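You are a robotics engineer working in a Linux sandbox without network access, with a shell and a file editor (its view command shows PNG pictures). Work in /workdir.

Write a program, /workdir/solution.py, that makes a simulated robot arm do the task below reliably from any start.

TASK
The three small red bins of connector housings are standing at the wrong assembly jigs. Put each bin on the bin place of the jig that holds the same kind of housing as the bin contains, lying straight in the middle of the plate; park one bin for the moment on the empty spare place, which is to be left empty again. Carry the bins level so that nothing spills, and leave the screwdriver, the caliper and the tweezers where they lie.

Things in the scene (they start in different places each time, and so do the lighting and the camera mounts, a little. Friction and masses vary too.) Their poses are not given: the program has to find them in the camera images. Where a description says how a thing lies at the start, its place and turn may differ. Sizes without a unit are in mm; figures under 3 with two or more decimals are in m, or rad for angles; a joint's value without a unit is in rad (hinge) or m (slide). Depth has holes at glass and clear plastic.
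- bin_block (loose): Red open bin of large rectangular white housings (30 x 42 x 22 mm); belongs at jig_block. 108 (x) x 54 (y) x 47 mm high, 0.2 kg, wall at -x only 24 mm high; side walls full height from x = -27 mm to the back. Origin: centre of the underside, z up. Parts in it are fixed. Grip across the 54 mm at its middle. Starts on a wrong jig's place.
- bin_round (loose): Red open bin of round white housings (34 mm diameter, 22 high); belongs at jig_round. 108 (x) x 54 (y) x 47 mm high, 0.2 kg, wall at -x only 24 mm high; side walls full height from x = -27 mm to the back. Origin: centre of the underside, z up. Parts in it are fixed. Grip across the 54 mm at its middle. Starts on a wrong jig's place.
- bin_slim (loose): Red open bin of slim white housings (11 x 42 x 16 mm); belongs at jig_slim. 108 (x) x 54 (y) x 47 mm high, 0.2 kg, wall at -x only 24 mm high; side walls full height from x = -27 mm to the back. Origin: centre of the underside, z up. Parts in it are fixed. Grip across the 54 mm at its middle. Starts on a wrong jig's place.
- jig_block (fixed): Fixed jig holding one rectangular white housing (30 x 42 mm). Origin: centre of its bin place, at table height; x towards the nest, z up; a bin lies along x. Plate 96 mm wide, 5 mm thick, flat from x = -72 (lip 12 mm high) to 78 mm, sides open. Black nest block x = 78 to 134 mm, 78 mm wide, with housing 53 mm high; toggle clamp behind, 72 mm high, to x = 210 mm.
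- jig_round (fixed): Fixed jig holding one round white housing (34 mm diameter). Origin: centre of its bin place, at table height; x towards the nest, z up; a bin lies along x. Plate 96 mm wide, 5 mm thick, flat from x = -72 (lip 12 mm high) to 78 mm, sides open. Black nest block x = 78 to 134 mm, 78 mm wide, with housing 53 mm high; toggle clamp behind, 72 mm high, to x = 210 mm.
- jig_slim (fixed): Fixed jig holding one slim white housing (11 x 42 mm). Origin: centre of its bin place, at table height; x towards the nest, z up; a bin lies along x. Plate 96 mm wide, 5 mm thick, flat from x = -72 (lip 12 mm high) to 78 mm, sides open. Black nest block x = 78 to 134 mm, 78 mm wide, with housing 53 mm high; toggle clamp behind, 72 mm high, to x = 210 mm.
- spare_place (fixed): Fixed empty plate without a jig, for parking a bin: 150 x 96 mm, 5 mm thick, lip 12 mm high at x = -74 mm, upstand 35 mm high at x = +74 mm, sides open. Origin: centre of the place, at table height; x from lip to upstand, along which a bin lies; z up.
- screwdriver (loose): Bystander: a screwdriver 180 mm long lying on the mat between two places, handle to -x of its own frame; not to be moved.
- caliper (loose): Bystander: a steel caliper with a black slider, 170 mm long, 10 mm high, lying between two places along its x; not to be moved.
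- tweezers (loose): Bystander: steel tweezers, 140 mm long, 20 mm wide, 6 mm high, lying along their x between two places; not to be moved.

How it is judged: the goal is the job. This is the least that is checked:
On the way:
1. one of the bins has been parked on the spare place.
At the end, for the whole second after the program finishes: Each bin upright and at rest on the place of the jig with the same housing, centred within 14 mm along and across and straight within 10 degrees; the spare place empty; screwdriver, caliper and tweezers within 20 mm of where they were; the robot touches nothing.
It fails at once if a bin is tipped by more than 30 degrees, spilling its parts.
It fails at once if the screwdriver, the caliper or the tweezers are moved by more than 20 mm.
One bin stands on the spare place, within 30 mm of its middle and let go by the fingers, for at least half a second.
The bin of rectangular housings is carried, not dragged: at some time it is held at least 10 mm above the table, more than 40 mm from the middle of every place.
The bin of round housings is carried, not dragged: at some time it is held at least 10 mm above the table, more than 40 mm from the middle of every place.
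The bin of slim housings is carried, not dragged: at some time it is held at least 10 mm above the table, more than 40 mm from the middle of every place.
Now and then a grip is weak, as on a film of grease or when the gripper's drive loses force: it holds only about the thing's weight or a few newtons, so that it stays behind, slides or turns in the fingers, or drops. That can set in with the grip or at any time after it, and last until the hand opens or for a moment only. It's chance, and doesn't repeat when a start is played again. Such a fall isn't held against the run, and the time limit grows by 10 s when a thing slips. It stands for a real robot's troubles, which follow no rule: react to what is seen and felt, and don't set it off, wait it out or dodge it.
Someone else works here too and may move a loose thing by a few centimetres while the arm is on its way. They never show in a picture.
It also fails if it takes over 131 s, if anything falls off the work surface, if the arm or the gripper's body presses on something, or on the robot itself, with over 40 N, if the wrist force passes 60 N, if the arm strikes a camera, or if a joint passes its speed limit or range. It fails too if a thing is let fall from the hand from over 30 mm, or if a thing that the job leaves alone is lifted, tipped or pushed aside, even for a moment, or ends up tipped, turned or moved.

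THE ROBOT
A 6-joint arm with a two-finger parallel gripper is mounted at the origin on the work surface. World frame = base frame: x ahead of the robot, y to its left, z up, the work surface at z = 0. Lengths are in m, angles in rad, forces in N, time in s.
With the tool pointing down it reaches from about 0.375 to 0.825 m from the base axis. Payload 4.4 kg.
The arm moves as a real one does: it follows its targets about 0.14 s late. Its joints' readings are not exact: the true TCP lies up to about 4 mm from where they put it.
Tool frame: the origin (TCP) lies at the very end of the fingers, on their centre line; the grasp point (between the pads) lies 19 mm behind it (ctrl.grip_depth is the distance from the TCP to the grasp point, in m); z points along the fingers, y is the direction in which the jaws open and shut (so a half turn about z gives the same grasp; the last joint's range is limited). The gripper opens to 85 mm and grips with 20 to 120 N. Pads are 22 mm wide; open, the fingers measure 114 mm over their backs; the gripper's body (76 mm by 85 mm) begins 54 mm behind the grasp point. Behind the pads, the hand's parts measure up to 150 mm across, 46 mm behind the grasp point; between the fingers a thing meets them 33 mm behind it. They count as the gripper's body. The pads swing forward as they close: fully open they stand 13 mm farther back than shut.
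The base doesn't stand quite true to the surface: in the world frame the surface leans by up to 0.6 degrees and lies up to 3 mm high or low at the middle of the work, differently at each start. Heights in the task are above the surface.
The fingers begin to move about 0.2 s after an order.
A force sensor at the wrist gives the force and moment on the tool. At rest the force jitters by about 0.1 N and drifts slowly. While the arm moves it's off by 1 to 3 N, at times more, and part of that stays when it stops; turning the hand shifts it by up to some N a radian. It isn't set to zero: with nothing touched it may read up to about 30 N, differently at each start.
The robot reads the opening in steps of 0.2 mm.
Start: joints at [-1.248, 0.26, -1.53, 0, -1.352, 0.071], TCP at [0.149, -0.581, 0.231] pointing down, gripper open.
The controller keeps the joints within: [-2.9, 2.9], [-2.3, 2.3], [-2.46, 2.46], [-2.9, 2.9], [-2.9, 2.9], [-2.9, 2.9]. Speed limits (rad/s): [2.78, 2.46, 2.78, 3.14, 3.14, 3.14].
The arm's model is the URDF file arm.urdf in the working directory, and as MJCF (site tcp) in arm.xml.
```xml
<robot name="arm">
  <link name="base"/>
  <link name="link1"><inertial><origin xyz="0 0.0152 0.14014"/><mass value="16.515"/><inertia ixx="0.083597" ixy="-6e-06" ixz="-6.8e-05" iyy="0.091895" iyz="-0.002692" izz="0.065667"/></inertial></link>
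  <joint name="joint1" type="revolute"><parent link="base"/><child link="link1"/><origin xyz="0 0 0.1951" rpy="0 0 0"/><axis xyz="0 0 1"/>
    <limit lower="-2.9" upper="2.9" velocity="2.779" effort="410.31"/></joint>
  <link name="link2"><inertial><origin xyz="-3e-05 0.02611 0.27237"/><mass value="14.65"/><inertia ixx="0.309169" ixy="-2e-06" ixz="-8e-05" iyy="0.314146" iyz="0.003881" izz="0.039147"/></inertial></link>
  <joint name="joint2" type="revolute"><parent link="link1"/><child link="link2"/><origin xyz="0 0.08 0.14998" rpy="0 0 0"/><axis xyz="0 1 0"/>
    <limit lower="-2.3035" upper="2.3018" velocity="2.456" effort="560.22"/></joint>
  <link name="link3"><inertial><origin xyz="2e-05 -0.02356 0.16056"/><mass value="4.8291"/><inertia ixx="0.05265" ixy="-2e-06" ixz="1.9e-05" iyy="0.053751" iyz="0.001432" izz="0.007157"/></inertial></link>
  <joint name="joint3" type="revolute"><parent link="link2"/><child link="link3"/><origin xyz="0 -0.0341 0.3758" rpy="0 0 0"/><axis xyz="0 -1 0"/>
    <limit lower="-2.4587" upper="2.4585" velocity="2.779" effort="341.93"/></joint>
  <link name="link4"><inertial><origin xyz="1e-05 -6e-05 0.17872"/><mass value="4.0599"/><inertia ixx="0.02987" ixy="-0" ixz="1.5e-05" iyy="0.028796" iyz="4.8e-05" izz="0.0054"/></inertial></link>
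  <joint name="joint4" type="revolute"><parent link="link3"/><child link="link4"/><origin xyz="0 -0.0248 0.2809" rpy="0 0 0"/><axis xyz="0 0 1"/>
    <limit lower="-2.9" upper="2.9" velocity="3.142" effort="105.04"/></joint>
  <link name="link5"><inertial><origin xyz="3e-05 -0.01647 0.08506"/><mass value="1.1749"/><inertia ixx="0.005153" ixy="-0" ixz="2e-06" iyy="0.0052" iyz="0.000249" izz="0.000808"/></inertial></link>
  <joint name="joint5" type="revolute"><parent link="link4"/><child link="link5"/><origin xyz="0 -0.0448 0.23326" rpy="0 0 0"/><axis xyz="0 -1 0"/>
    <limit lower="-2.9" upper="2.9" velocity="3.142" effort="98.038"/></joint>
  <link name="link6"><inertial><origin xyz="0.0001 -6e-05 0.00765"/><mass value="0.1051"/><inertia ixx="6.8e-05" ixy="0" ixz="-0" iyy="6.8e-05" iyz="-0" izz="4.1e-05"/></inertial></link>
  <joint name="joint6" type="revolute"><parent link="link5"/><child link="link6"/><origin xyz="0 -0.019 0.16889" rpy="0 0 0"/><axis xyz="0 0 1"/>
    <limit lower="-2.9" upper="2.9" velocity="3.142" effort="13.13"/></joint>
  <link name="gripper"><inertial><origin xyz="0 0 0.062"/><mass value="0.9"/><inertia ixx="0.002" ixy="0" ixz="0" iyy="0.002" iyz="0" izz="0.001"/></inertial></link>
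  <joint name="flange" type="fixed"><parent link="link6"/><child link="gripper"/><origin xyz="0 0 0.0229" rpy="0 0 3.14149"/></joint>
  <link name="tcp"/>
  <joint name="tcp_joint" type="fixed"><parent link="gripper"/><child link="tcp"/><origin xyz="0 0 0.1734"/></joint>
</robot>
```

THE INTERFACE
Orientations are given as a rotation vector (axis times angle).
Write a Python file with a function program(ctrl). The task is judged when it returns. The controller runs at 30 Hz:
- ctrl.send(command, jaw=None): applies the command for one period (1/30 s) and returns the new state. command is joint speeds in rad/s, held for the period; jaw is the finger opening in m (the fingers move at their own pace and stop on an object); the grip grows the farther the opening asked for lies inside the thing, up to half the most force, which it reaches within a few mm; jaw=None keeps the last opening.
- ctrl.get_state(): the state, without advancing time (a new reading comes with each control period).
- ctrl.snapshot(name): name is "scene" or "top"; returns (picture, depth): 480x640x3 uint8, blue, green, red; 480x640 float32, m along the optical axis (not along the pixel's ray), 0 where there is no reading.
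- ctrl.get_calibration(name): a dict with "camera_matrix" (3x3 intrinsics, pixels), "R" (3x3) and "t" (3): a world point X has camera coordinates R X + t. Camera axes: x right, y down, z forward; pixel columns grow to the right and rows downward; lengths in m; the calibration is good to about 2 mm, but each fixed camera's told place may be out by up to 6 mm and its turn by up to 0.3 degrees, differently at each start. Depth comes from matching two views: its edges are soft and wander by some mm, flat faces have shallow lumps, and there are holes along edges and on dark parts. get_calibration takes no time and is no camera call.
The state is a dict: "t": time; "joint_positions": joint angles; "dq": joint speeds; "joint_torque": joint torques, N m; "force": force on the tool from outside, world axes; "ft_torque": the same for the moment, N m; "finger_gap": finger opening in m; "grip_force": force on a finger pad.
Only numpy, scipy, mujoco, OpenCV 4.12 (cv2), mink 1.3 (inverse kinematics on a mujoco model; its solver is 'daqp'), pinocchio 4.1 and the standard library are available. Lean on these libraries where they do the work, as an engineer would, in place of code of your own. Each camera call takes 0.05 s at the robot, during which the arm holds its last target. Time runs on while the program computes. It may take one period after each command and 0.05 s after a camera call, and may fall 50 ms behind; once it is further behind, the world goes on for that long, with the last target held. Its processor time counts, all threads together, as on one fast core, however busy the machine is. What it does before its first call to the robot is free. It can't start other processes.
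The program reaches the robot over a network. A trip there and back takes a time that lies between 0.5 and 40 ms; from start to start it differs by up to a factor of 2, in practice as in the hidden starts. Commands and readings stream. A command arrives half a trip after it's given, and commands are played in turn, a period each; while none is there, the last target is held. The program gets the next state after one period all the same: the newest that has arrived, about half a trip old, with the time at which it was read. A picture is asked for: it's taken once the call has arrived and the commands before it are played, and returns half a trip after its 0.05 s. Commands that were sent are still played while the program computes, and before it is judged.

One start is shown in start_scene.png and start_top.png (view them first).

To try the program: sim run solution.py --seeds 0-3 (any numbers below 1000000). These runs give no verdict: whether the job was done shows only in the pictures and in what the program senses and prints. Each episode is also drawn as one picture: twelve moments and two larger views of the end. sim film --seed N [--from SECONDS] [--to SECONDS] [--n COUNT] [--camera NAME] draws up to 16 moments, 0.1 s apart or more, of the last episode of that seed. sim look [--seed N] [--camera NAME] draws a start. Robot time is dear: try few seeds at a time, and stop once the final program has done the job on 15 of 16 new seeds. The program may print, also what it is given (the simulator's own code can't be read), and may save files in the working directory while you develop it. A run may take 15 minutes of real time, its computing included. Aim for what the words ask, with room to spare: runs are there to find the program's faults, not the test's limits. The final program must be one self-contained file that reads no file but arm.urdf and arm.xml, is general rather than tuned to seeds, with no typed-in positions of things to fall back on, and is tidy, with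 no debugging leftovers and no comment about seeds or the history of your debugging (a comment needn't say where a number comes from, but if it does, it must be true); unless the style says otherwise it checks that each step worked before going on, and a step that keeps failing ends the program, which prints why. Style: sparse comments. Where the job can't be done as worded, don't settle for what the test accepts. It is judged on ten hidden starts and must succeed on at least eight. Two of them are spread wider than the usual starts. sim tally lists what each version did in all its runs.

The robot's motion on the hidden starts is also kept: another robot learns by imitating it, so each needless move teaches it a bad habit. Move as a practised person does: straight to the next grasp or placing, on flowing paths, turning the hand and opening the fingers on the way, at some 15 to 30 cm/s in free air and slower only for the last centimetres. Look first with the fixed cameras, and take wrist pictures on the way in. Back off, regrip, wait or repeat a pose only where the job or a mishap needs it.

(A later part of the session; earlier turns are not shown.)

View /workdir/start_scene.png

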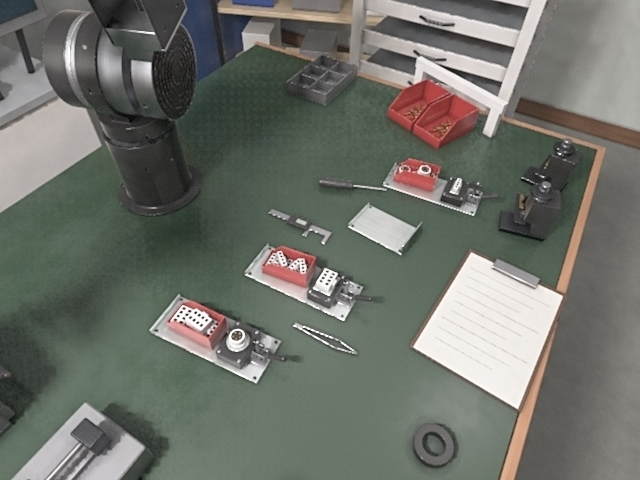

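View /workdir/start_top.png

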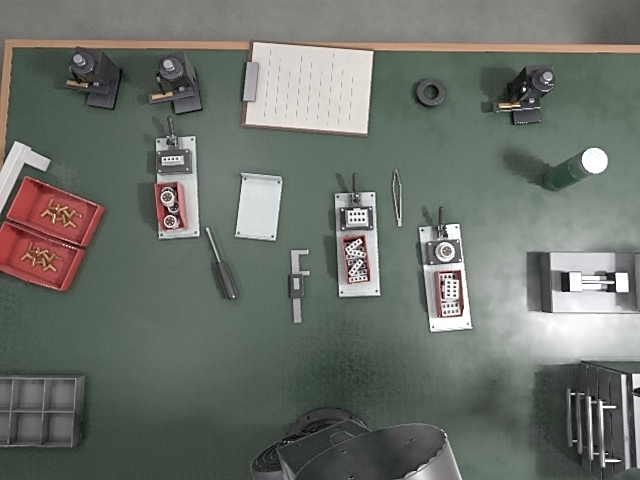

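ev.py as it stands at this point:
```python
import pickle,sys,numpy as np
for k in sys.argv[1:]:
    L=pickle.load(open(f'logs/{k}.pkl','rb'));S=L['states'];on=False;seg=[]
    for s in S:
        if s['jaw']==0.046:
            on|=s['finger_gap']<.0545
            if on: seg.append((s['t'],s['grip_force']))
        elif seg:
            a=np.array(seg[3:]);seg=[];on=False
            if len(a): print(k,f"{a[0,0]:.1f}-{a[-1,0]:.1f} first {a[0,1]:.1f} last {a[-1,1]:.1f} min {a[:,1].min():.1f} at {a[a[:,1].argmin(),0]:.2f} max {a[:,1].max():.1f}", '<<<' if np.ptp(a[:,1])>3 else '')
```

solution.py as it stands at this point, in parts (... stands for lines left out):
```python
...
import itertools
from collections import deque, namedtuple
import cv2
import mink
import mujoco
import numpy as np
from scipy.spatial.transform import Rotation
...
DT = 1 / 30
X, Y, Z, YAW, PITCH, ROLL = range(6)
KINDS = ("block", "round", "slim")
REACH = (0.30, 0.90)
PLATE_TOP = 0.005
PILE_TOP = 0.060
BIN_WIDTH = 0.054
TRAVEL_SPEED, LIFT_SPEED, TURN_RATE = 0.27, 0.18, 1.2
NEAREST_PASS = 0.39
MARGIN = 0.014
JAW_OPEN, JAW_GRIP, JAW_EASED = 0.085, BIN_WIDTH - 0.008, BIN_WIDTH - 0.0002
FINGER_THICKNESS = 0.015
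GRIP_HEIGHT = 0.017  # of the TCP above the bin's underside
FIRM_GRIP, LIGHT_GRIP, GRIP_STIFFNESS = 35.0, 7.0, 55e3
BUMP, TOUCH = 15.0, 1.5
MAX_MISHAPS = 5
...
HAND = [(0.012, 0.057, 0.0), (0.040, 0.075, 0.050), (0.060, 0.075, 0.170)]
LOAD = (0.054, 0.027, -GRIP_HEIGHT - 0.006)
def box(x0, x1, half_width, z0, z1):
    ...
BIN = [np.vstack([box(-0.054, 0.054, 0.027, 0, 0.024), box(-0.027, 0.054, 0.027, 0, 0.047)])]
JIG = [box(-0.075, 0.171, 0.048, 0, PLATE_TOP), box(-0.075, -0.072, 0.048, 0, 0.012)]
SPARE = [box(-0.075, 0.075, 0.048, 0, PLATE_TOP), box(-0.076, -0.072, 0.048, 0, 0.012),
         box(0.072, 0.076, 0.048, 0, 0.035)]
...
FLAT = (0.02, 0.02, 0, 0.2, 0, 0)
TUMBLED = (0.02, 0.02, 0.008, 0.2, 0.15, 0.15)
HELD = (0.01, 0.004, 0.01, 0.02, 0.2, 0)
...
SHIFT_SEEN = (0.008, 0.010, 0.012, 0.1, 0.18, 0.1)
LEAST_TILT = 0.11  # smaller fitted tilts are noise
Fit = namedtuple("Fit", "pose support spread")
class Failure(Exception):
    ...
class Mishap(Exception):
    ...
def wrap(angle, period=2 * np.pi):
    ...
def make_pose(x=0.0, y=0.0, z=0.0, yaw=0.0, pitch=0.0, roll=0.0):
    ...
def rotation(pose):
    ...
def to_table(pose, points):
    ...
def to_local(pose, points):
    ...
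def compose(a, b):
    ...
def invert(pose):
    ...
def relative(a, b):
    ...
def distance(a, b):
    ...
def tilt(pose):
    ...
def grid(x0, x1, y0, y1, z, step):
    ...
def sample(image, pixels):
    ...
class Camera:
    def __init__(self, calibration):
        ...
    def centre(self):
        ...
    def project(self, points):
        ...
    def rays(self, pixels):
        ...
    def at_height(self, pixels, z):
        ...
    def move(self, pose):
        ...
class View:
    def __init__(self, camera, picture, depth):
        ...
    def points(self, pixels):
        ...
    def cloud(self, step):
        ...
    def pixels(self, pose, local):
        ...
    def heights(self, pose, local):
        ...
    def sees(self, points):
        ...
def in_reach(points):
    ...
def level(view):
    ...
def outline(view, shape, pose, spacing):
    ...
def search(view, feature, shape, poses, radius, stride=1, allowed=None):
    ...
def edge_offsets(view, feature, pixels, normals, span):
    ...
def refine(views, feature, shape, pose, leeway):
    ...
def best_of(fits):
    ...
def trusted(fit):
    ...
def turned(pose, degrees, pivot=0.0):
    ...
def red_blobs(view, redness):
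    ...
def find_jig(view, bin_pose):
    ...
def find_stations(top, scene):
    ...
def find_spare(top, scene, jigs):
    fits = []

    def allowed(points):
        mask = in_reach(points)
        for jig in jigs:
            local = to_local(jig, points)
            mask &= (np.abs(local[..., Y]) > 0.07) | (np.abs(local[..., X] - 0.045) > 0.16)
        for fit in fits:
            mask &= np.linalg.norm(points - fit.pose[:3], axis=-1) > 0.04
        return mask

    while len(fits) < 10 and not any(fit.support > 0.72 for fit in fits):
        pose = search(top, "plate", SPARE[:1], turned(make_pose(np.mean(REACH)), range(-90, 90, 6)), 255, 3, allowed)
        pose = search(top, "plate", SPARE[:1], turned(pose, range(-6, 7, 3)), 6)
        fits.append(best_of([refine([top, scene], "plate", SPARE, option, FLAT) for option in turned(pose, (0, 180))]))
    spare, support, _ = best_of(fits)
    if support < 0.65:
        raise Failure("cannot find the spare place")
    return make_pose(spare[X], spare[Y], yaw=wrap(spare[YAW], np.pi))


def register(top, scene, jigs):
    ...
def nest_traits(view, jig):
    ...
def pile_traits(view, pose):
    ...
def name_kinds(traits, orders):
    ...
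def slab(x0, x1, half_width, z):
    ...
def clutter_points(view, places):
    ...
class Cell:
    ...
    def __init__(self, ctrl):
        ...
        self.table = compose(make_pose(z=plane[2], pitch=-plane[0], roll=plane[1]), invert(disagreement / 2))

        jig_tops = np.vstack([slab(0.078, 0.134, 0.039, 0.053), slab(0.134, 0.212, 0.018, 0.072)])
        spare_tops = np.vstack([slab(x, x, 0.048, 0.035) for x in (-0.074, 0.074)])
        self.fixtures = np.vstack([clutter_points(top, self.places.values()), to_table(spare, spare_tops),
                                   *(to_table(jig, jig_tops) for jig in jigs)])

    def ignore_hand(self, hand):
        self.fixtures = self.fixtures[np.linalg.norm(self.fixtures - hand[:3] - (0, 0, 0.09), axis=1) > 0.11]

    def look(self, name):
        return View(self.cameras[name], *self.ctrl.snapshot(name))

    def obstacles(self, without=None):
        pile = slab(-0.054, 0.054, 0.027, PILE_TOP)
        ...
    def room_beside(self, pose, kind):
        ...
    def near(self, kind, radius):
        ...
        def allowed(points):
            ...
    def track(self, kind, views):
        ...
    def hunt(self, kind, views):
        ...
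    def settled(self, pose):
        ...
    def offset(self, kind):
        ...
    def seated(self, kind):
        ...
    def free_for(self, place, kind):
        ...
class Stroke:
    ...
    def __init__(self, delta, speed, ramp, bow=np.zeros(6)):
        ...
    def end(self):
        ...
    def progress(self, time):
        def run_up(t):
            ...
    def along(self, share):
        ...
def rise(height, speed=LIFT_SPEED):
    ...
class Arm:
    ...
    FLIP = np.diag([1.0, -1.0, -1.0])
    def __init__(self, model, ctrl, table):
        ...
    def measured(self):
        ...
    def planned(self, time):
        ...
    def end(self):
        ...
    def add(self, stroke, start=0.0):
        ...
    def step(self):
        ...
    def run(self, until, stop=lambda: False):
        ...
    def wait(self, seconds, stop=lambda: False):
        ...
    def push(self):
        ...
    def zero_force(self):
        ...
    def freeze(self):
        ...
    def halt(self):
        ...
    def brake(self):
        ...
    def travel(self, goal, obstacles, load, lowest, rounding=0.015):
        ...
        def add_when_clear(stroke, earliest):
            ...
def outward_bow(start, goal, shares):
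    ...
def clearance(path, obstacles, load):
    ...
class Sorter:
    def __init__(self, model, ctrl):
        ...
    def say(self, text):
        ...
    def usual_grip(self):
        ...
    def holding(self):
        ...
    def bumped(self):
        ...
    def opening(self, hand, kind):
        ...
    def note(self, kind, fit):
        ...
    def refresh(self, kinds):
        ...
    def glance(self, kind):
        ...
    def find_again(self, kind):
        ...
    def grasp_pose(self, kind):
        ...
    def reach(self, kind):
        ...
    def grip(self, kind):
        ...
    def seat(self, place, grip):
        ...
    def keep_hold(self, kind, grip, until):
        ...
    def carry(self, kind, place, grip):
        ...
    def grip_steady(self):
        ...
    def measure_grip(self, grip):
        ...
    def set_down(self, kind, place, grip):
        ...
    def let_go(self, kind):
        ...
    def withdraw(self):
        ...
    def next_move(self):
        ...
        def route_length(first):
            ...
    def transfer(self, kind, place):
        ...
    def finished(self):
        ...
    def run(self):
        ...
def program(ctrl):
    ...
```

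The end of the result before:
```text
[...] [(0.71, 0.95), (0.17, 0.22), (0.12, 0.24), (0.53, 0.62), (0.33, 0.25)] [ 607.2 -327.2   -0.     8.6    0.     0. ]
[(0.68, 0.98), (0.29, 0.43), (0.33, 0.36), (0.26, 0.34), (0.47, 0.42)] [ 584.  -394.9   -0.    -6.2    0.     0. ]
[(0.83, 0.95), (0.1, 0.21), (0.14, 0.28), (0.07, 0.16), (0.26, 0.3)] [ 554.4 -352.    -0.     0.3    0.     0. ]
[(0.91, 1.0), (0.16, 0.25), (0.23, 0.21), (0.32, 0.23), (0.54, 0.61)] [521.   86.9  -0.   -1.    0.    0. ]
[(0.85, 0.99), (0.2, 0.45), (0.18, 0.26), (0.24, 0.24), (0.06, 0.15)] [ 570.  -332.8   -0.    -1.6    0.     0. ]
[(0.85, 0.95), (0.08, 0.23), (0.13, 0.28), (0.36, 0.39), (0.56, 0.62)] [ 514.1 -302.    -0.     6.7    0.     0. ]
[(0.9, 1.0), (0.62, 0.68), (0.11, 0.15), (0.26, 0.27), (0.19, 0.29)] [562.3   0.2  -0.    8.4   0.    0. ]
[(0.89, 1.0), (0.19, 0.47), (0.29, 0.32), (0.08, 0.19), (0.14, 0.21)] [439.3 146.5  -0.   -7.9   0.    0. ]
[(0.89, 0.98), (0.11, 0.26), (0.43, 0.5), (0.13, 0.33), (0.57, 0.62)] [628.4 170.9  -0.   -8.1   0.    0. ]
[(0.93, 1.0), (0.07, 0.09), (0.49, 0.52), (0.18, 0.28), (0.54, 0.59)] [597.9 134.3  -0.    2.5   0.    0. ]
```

```bash
cd /workdir; python3 - <<'E'
s=open('src.py').read()
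def rep(a,b):
    global s
    assert s.count(a)==1,a
    s=s.replace(a,b)
rep('''        fits.append(best_of([refine([top, scene], "plate", SPARE, option, FLAT) for option in turned(pose, (0, 180))]))
''','''        pose = best_of([refine([top, scene], "plate", SPARE, option, FLAT) for option in turned(pose, (0, 180))]).pose
        fits.append(refine([top], "plate", SPARE, pose, FLAT))
''')
rep('fit.support > 0.72','fit.support > 0.82');rep('if support < 0.65:','if support < 0.73:')
s=s.replace('def ignore_hand(self, hand):\n','def ignore_hand(self, hand):\n        """Take the fingers, which the first pictures may show, out of the clutter."""\n')
open('src.py','w').write(s)
E
sed -i 's/if support < 0.65/if support < 0.73/g' t5.py; python3 t5.py; grep -v '#DBG' src.py > solution.py; awk 'length>120' solution.py; sim run solution.py --seeds 200-207 > o1.txt; awk '/bin to the/{if(!f)print;f=1;next}/^seed/{f=0}{print}' o1.txt | grep -v -e printed -e drawn
```

```text
data/s1.pkl block found 2 bins on jigs instead of 3
data/s12.pkl spare cannot find the spare place
16 spare cannot find the spare place
20 slim 0.0051076581894093
4 88 0.641934237000001
[(10, np.float64(0.63)), (10, np.float64(0.63)), (10, np.float64(0.73)), (1, np.float64(0.84)), (1, np.float64(0.86)), (3, np.float64(0.86)), (1, np.float64(0.88)), (1, np.float64(0.89)), (1, np.float64(0.89)), (1, np.float64(0.89)), (1, np.float64(0.9)), (1, np.float64(0.93)), (1, np.float64(0.93)), (2, np.float64(0.93)), (1, np.float64(0.94)), (1, np.float64(0.94)), (1, np.float64(0.94)), (1, np.float64(0.94)), (1, np.float64(0.94)), (1, np.float64(0.94))] (10, np.float64(0.73))
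seed 200: ran (30.25 s, 0.26 s of it while the program computed)
  peaks (forces smoothed over 0.04 s; joint_speed as a share of its limit): {'wrist_N': 18.32, 'joint_speed': 0.26}
      0.4 s  round bin to the spare place
     28.8 s  block bin seated: +1.7 mm along, +0.9 mm across, -1.0 degrees
     28.8 s  round bin seated: +4.8 mm along, +2.6 mm across, -0.6 degrees
     28.8 s  slim bin seated: +4.8 mm along, -1.1 mm across, +0.3 degrees
seed 201: ran (31.07 s, 0.37 s of it while the program computed)
  peaks (forces smoothed over 0.04 s; joint_speed as a share of its limit): {'wrist_N': 20.65, 'joint_speed': 0.23}
      0.5 s  round bin to the spare place
     29.6 s  block bin seated: +6.3 mm along, -1.3 mm across, +0.0 degrees
     29.6 s  round bin seated: -0.0 mm along, +0.4 mm across, -0.9 degrees
     29.6 s  slim bin seated: +0.8 mm along, +0.8 mm across, -0.4 degrees
seed 202: ran (33.73 s, 0.23 s of it while the program computed)
  peaks (forces smoothed over 0.04 s; joint_speed as a share of its limit): {'wrist_N': 29.6, 'joint_speed': 0.27}
      0.3 s  block bin to the spare place
      7.2 s  the grip on the block bin changed: its underside is now 18 mm below the TCP, pitched -0 degrees
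     22.5 s  the grip on the slim bin changed: its underside is now 17 mm below the TCP, pitched 0 degrees
     32.3 s  block bin seated: +2.0 mm along, +0.7 mm across, -0.2 degrees
     32.3 s  round bin seated: +7.6 mm along, +1.0 mm across, -0.4 degrees
     32.3 s  slim bin seated: -0.0 mm along, -0.3 mm across, -0.5 degrees
seed 203: ran (30.28 s, 0.2 s of it while the program computed)
  peaks (forces smoothed over 0.04 s; joint_speed as a share of its limit): {'wrist_N': 25.17, 'joint_speed': 0.25}
      0.3 s  block bin to the spare place
     14.1 s  the grip on the round bin changed: its underside is now 18 mm below the TCP, pitched -0 degrees
     28.9 s  block bin seated: +2.8 mm along, +1.5 mm across, -0.7 degrees
     28.9 s  round bin seated: -0.3 mm along, +2.2 mm across, -0.5 degrees
     28.9 s  slim bin seated: +1.8 mm along, -1.9 mm across, -0.1 degrees
seed 204: ran (29.21 s, 0.24 s of it while the program computed)
  peaks (forces smoothed over 0.04 s; joint_speed as a share of its limit): {'wrist_N': 16.43, 'joint_speed': 0.22}
      0.4 s  block bin to the spare place
     27.8 s  block bin seated: +1.6 mm along, -0.6 mm across, -0.4 degrees
     27.8 s  round bin seated: +1.9 mm along, -1.0 mm across, -0.5 degrees
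     27.8 s  slim bin seated: +1.0 mm along, -0.9 mm across, -0.3 degrees
seed 205: ran (31.0 s, 0.23 s of it while the program computed)
  peaks (forces smoothed over 0.04 s; joint_speed as a share of its limit): {'wrist_N': 23.78, 'joint_speed': 0.22}
      0.3 s  block bin to the spare place
     29.6 s  block bin seated: +1.1 mm along, -0.0 mm across, +0.7 degrees
     29.6 s  round bin seated: +1.4 mm along, -0.5 mm across, -0.3 degrees
     29.6 s  slim bin seated: +3.5 mm along, +0.7 mm across, +0.1 degrees
seed 206: ran (34.67 s, 0.24 s of it while the program computed)
  peaks (forces smoothed over 0.04 s; joint_speed as a share of its limit): {'wrist_N': 17.35, 'joint_speed': 0.25}
      0.4 s  block bin to the spare place
      8.3 s  the grip on the block bin changed: its underside is now 17 mm below the TCP, pitched 0 degrees
     33.2 s  block bin seated: +0.4 mm along, -1.2 mm across, +1.2 degrees
     33.2 s  round bin seated: +4.3 mm along, +1.9 mm across, +0.0 degrees
     33.2 s  slim bin seated: -0.4 mm along, -0.1 mm across, +0.6 degrees
seed 207: ran (31.27 s, 0.29 s of it while the program computed)
  peaks (forces smoothed over 0.04 s; joint_speed as a share of its limit): {'wrist_N': 23.19, 'joint_speed': 0.26}
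      0.4 s  block bin to the spare place
     29.9 s  block bin seated: +4.5 mm along, -0.7 mm across, -0.7 degrees
     29.9 s  round bin seated: +0.9 mm along, +0.1 mm across, -0.6 degrees
     29.9 s  slim bin seated: -0.3 mm along, +0.8 mm across, -0.3 degrees
8 run
```

```bash
cd /workdir; cat src.py rec.py > dev.py; sim run dev.py --seeds 202-202 | cut -c1-140; python3 ev.py 23
```

```text
seed 202: ran (37.09 s, 0.86 s of it while the program computed)
  peaks (forces smoothed over 0.04 s; joint_speed as a share of its limit): {'wrist_N': 33.33, 'joint_speed': 0.27}
  printed:
      0.6 s  block bin to the spare place
       shift [ 0.4 -1.9 -0.   0.6  0.   0. ]
      5.9 s  block bin: it slipped out of the fingers
       hunt [397.3 154.    5.    8.5   0.    0. ] 0.6642857142857143 [0.7 0.6 0.  1.  0.  0. ]
      7.0 s  block bin to the spare place
       shift [ 0.7 -1.   0.   0.8  0.   0. ]
       over [ 1.5 -1.3  1.5  0.3  0.2 -0. ] 0.67 [1.7 2.4 4.7 1.  2.4 0. ]
       touch [ 1.1 -0.5 -1.   0.  -0.1 -0.1] [-1.9  2.1 15.3] 8.381408241111785 12.2583
     12.5 s  round bin to the round place
       shift [-1.3  0.5  0.   0.4  0.   0. ]
       over [-1.   0.3 -1.1 -0.   0.8 -0. ] 0.8 [2.1 3.3 3.7 1.1 2.  0. ]
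       touch [ 1.1  0.6 -0.2  0.  -0.2  0.1] [-0.6 -2.9 20.4] 9.280568920075893 19.1167
     19.4 s  slim bin to the slim place
       shift [-1.2  0.5  0.   0.1  0.   0. ]
       over [ 0.4  1.1 -1.7 -0.   0.3  0. ] 0.53 [2.1 1.5 5.3 0.9 3.2 0. ]
       touch [ 0.9 -0.6 -2.5  0.  -0.1 -0.1] [-0.3  2.4 15.1] 6.704607456922531 27.2667
     27.5 s  block bin to the block place
       shift [-0.6  0.3 -0.   0.2  0.   0. ]
       over [-1.1  0.  -1.5  0.1  0.3 -0. ] 0.8 [1.9 3.6 3.  1.1 1.9 0. ]
       touch [ 0.8  1.3  1.1 -0.1 -0.1  0.2] [-1.4 -1.  16.7] 8.42472794582136 34.3
     35.6 s  block bin seated: +1.5 mm along, +1.0 mm across, +0.5 degrees
     35.6 s  round bin seated: +1.9 mm along, +1.0 mm across, -0.1 degrees
     35.6 s  slim bin seated: +3.0 mm along, -0.3 mm across, -0.2 degrees
       side [0.3 0.5 0.7 0.2]
    log 23
seed 202 drawn, picture: /workdir/pics/film_58_202.png
1 run
23 5.2-5.9 first 57.7 last 0.0 min 0.0 at 5.70 max 63.6 <<<
23 9.0-11.5 first 63.0 last 63.0 min 62.9 at 9.76 max 63.0 
23 15.4-18.3 first 64.3 last 64.3 min 64.3 at 15.93 max 64.3 
23 22.4-26.5 first 63.7 last 63.7 min 63.7 at 22.84 max 63.7 
23 30.3-33.6 first 63.0 last 63.0 min 62.9 at 31.04 max 63.0
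```

```bash
cd /workdir; sim run solution.py --seeds 208-215 > o2.txt; awk '/bin to the/{if(!f)print;f=1;next}/^seed/{f=0}{print}' o2.txt | grep -v -e printed -e drawn; sim tally | tail -5; cat o1.txt o2.txt | grep -c 'bin to the'; python3 -c "
import cv2,numpy as np,re
F=re.findall(r'picture: (\S+)',open('o1.txt').read()+open('o2.txt').read())
for h in (0,1):
  I=[cv2.imread(f)[675:] for f in F[8*h:8*h+8]];I=[np.hstack([i[70:350,90:560],i[100:450,780:1160][::1][:280] if 0 else cv2.resize(i[100:450,760:1160],(320,280))]) for i in I]
  cv2.imwrite(f'pics/e{h}.png',cv2.resize(np.vstack([np.hstack(I[i:i+2]) for i in range(0,8,2)]),None,fx=1.3,fy=1.3,interpolation=cv2.INTER_CUBIC))"
```

View /workdir/pics/e0.png

View /workdir/pics/e1.png

```text
seed 208: ran (30.49 s, 0.28 s of it while the program computed)
  peaks (forces smoothed over 0.04 s; joint_speed as a share of its limit): {'wrist_N': 23.24, 'joint_speed': 0.24}
      0.4 s  block bin to the spare place
     29.1 s  block bin seated: -1.9 mm along, -0.3 mm across, -0.4 degrees
     29.1 s  round bin seated: +0.2 mm along, -0.5 mm across, -1.0 degrees
     29.1 s  slim bin seated: +3.6 mm along, -0.2 mm across, +0.1 degrees
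seed 209: ran (30.64 s, 0.26 s of it while the program computed)
  peaks (forces smoothed over 0.04 s; joint_speed as a share of its limit): {'wrist_N': 19.12, 'joint_speed': 0.23}
      0.4 s  block bin to the spare place
     19.4 s  the grip on the slim bin changed: its underside is now 17 mm below the TCP, pitched 0 degrees
     29.2 s  block bin seated: +3.1 mm along, -0.8 mm across, -0.3 degrees
     29.2 s  round bin seated: +2.0 mm along, -0.3 mm across, -0.2 degrees
     29.2 s  slim bin seated: +1.3 mm along, -0.7 mm across, -0.5 degrees
seed 210: ran (31.31 s, 0.27 s of it while the program computed)
  peaks (forces smoothed over 0.04 s; joint_speed as a share of its limit): {'wrist_N': 15.99, 'joint_speed': 0.24}
      0.4 s  block bin to the spare place
     20.2 s  the grip on the slim bin changed: its underside is now 18 mm below the TCP, pitched -0 degrees
     29.9 s  block bin seated: -1.1 mm along, +0.7 mm across, -0.1 degrees
     29.9 s  round bin seated: +4.0 mm along, +0.7 mm across, -0.9 degrees
     29.9 s  slim bin seated: +0.4 mm along, +0.2 mm across, -0.7 degrees
seed 211: ran (32.74 s, 0.28 s of it while the program computed)
  peaks (forces smoothed over 0.04 s; joint_speed as a share of its limit): {'wrist_N': 21.19, 'joint_speed': 0.28}
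      0.4 s  block bin to the spare place
     31.3 s  block bin seated: -0.4 mm along, +0.0 mm across, -0.6 degrees
     31.3 s  round bin seated: +2.1 mm along, +0.4 mm across, -0.3 degrees
     31.3 s  slim bin seated: +2.5 mm along, -0.6 mm across, -0.6 degrees
seed 212: ran (30.86 s, 0.25 s of it while the program computed)
  peaks (forces smoothed over 0.04 s; joint_speed as a share of its limit): {'wrist_N': 18.12, 'joint_speed': 0.2}
      0.4 s  slim bin to the spare place
     29.4 s  block bin seated: +1.7 mm along, +0.3 mm across, -0.8 degrees
     29.4 s  round bin seated: +2.2 mm along, +0.2 mm across, -0.1 degrees
     29.4 s  slim bin seated: +1.5 mm along, +0.2 mm across, +0.3 degrees
seed 213: ran (30.03 s, 0.23 s of it while the program computed)
  peaks (forces smoothed over 0.04 s; joint_speed as a share of its limit): {'wrist_N': 14.72, 'joint_speed': 0.23}
      0.3 s  block bin to the spare place
     28.6 s  block bin seated: +1.2 mm along, -0.1 mm across, +0.6 degrees
     28.6 s  round bin seated: +3.0 mm along, +0.4 mm across, -1.0 degrees
     28.6 s  slim bin seated: +1.6 mm along, -0.4 mm across, -0.4 degrees
seed 214: ran (32.17 s, 0.18 s of it while the program computed)
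  peaks (forces smoothed over 0.04 s; joint_speed as a share of its limit): {'wrist_N': 25.02, 'joint_speed': 0.23}
      0.3 s  slim bin to the spare place
     30.8 s  block bin seated: +1.2 mm along, +1.0 mm across, -0.2 degrees
     30.8 s  round bin seated: +1.5 mm along, -1.1 mm across, -0.6 degrees
     30.8 s  slim bin seated: +2.8 mm along, +1.1 mm across, +0.4 degrees
seed 215: ran (33.17 s, 0.23 s of it while the program computed)
  peaks (forces smoothed over 0.04 s; joint_speed as a share of its limit): {'wrist_N': 18.45, 'joint_speed': 0.25}
      0.3 s  block bin to the spare place
     31.8 s  block bin seated: -1.0 mm along, +2.3 mm across, -0.9 degrees
     31.8 s  round bin seated: +2.5 mm along, +2.7 mm across, -0.5 degrees
     31.8 s  slim bin seated: +4.3 mm along, +0.2 mm across, -0.9 degrees
8 run
version 11, dev.py: 1 runs, on seeds 7; peak wrist force 28 N, highest fall 2 mm, largest shift of a thing to be left alone 0 mm
version 12, dev.py: 1 runs, on seeds 12; peak wrist force 24 N, highest fall 0 mm, largest shift of a thing to be left alone 0 mm
version 13, solution.py: 10 runs, on seeds 100-109; peak wrist force 28 N, highest fall 0 mm, largest shift of a thing to be left alone 0 mm
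version 14, solution.py as it stands: 16 runs, on seeds 200-215; peak wrist force 30 N, highest fall 0 mm, largest shift of a thing to be left alone 0 mm
version 15, dev.py: 1 runs, on seeds 202; peak wrist force 33 N, highest fall 0 mm, largest shift of a thing to be left alone 0 mm
64
```

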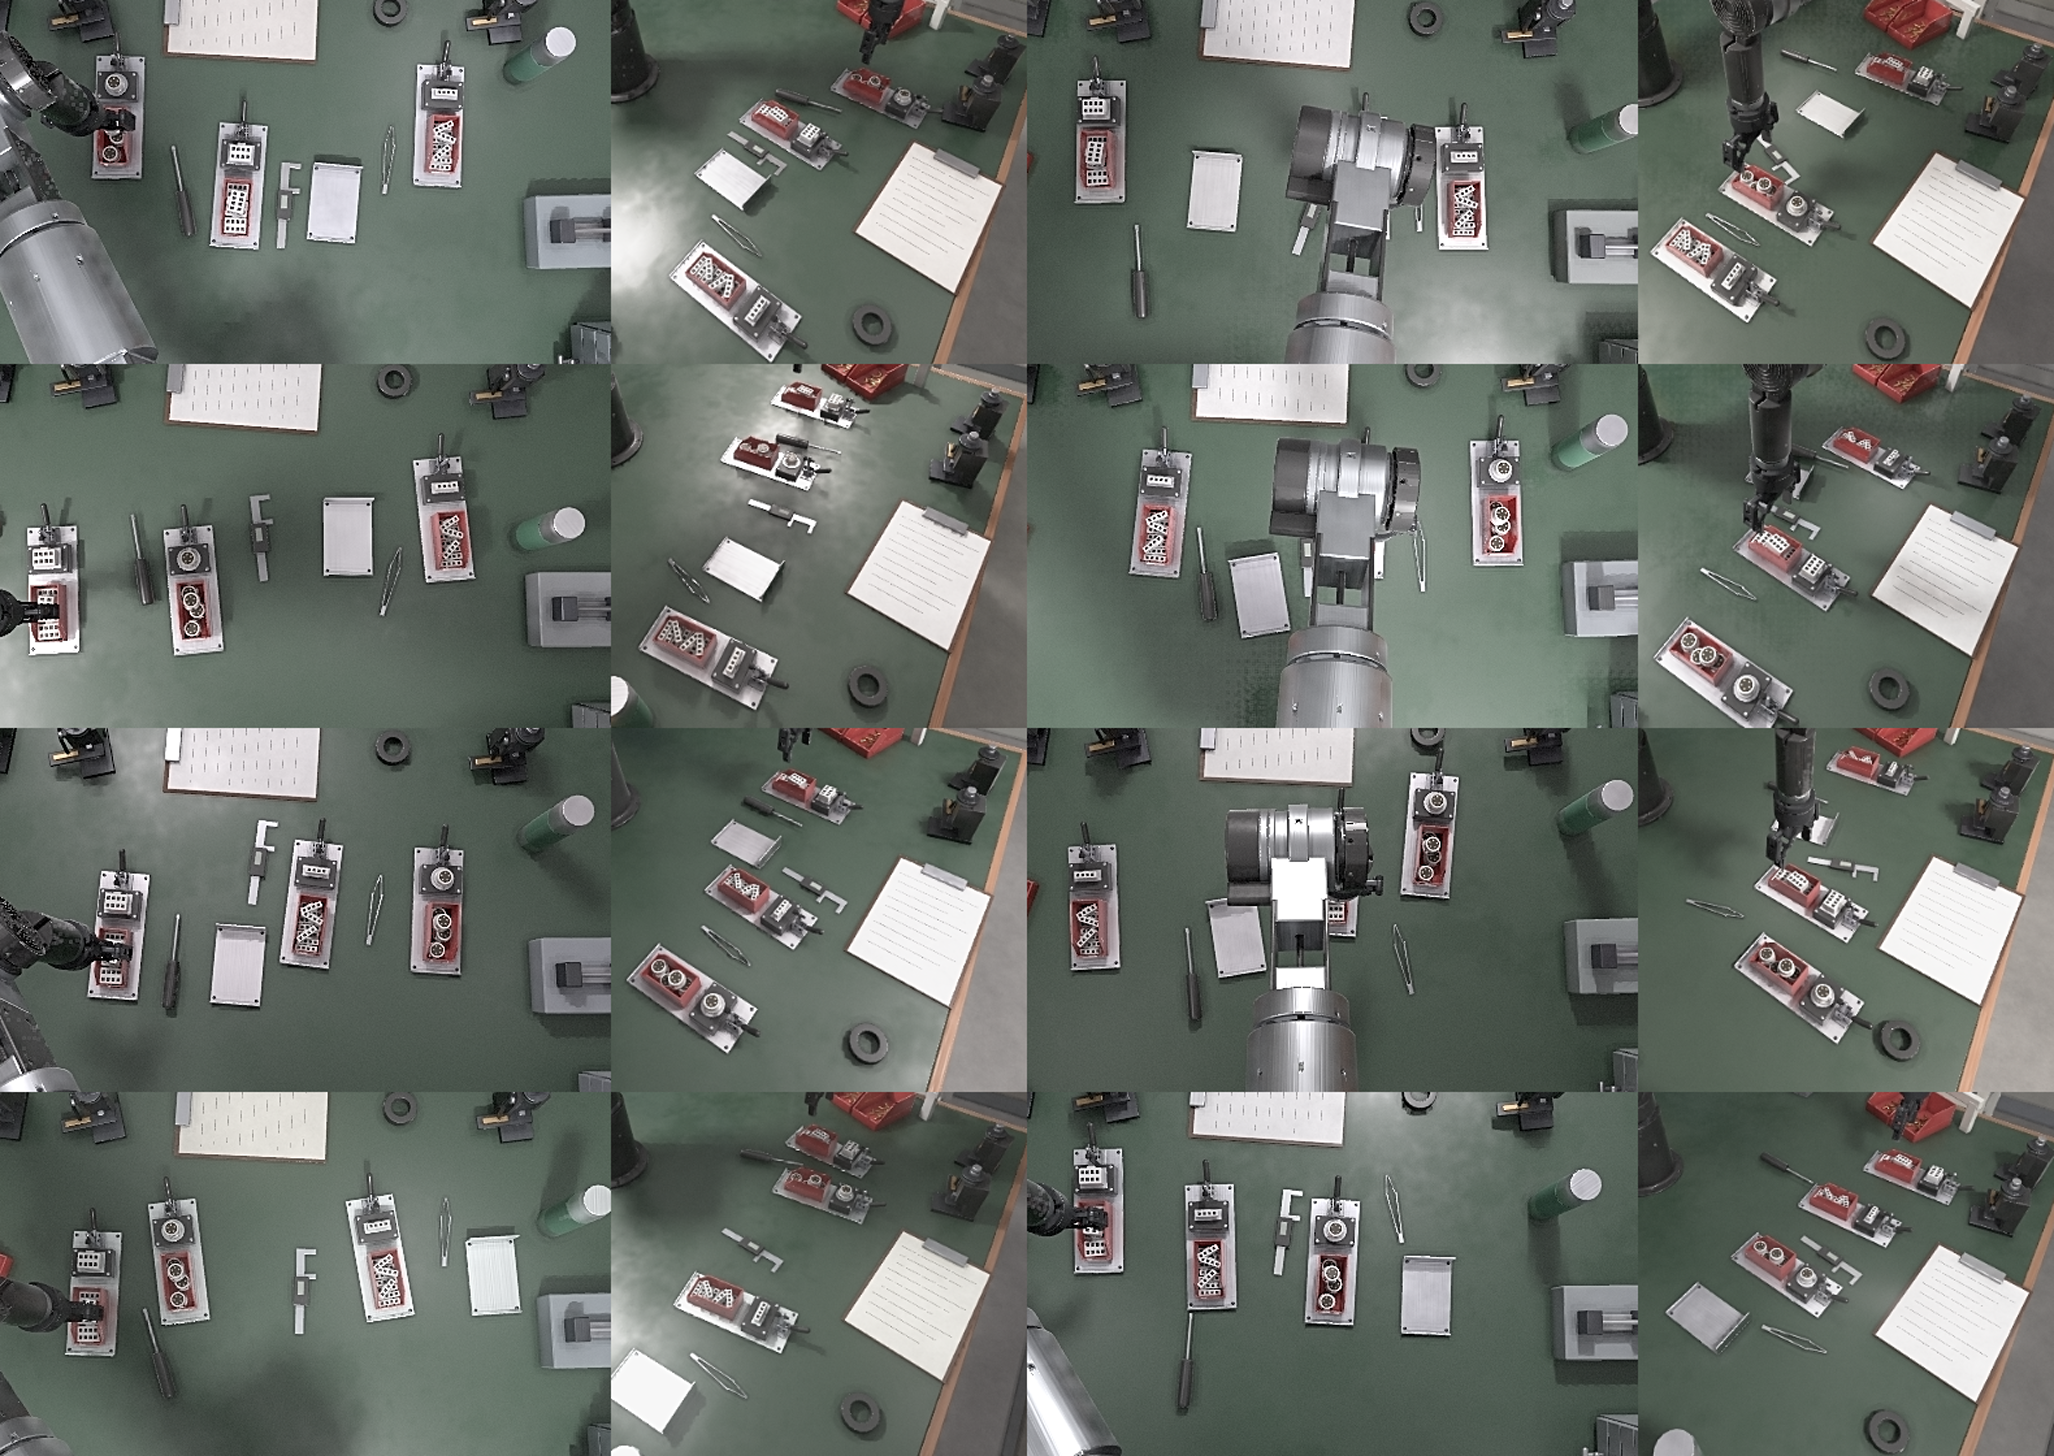

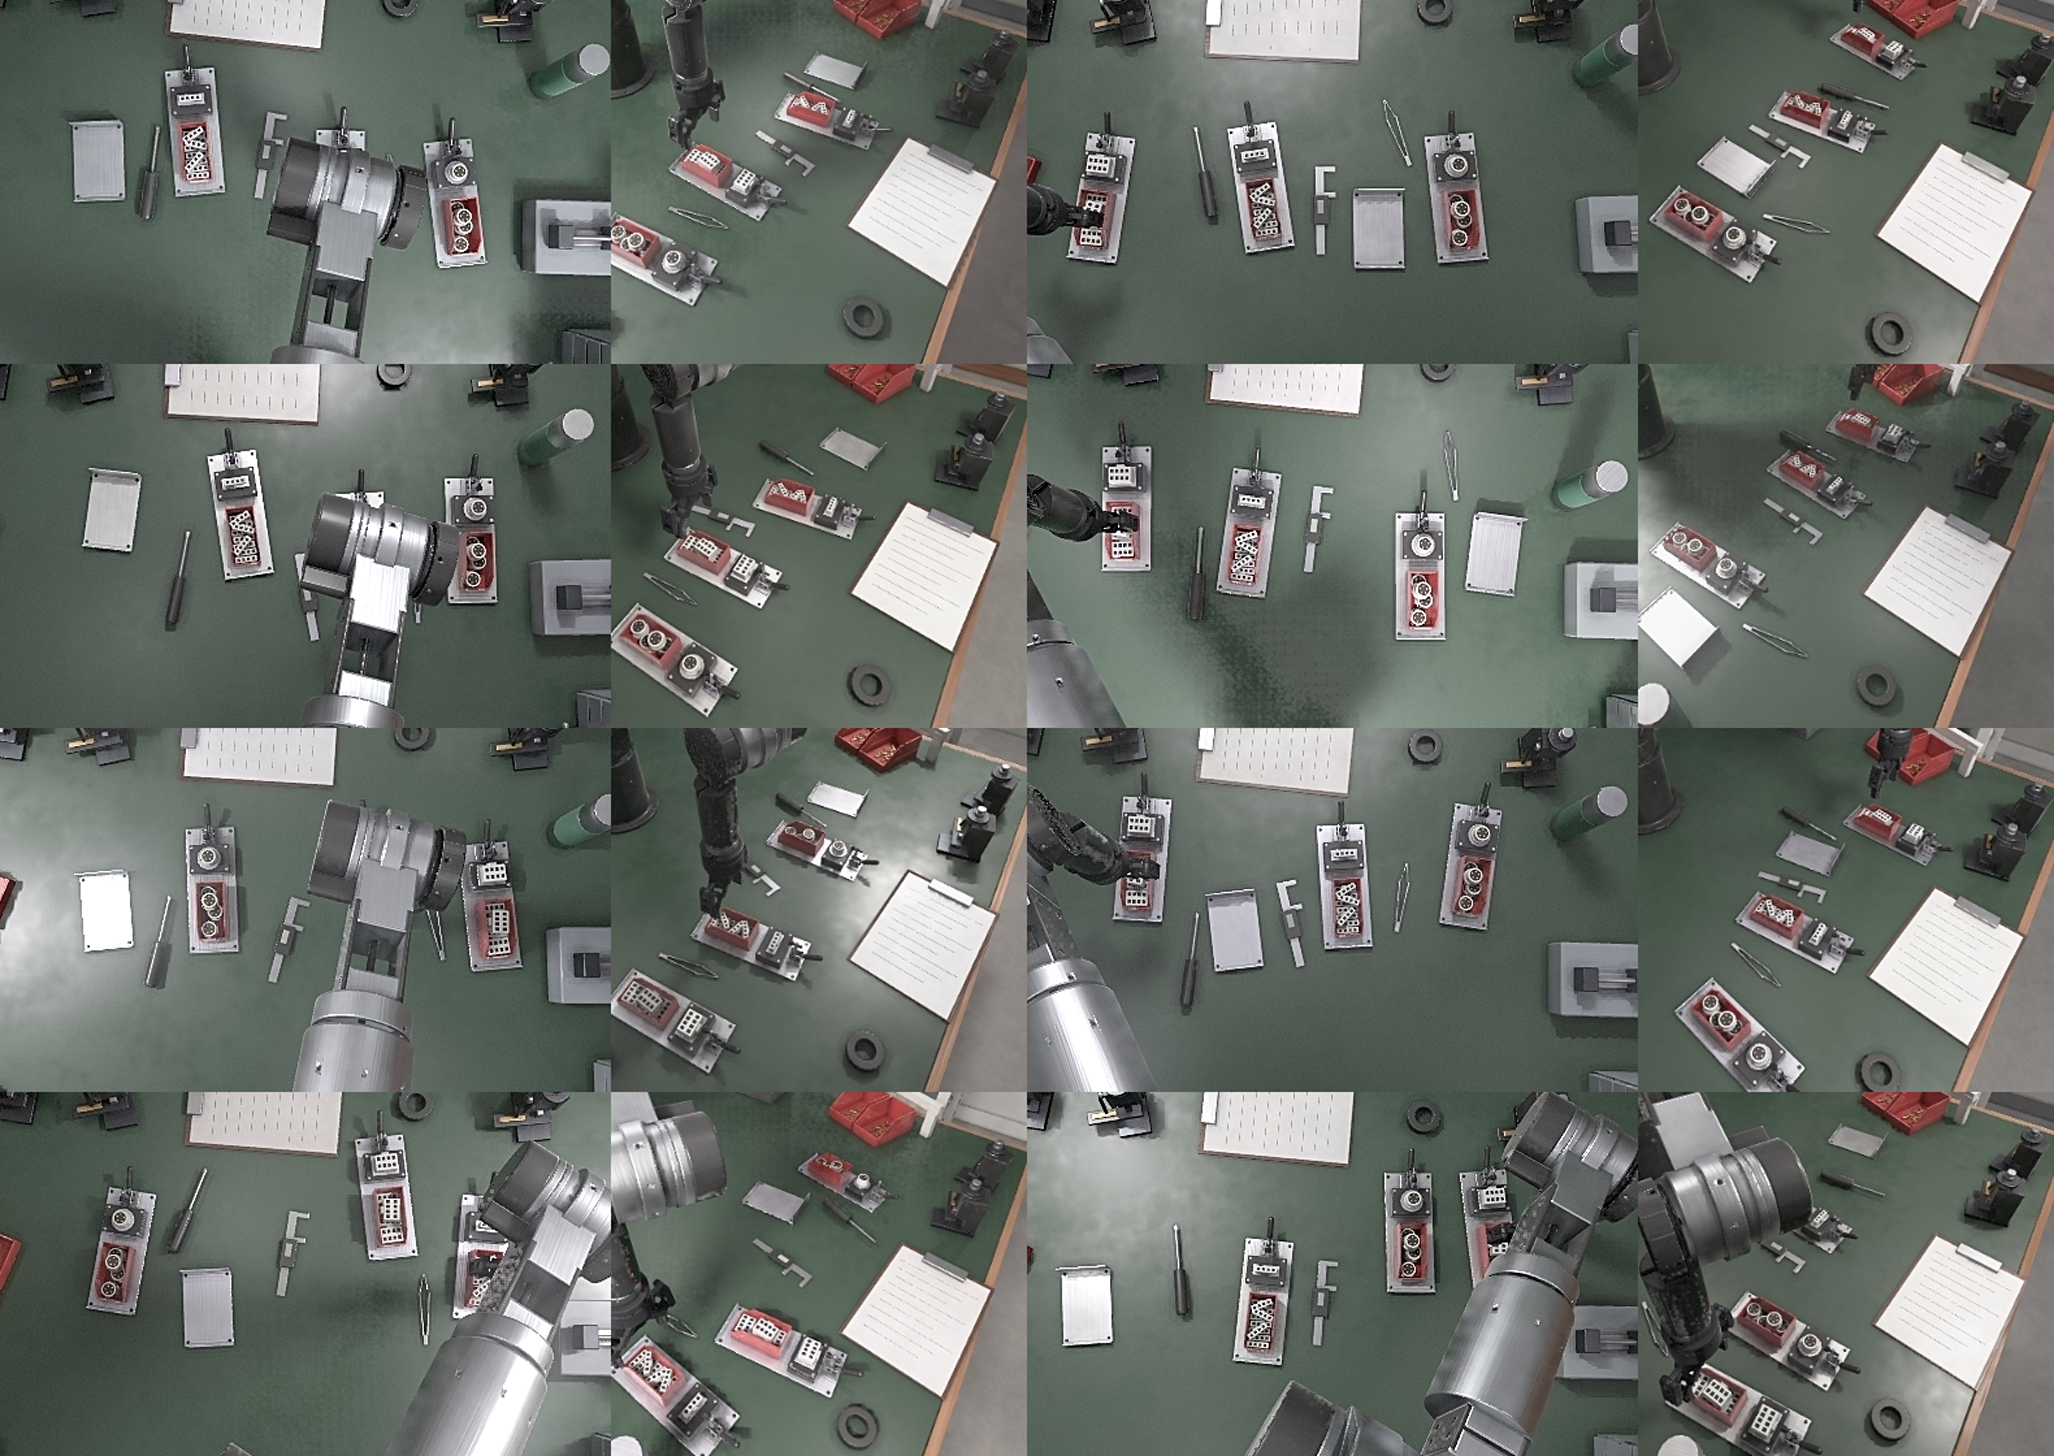

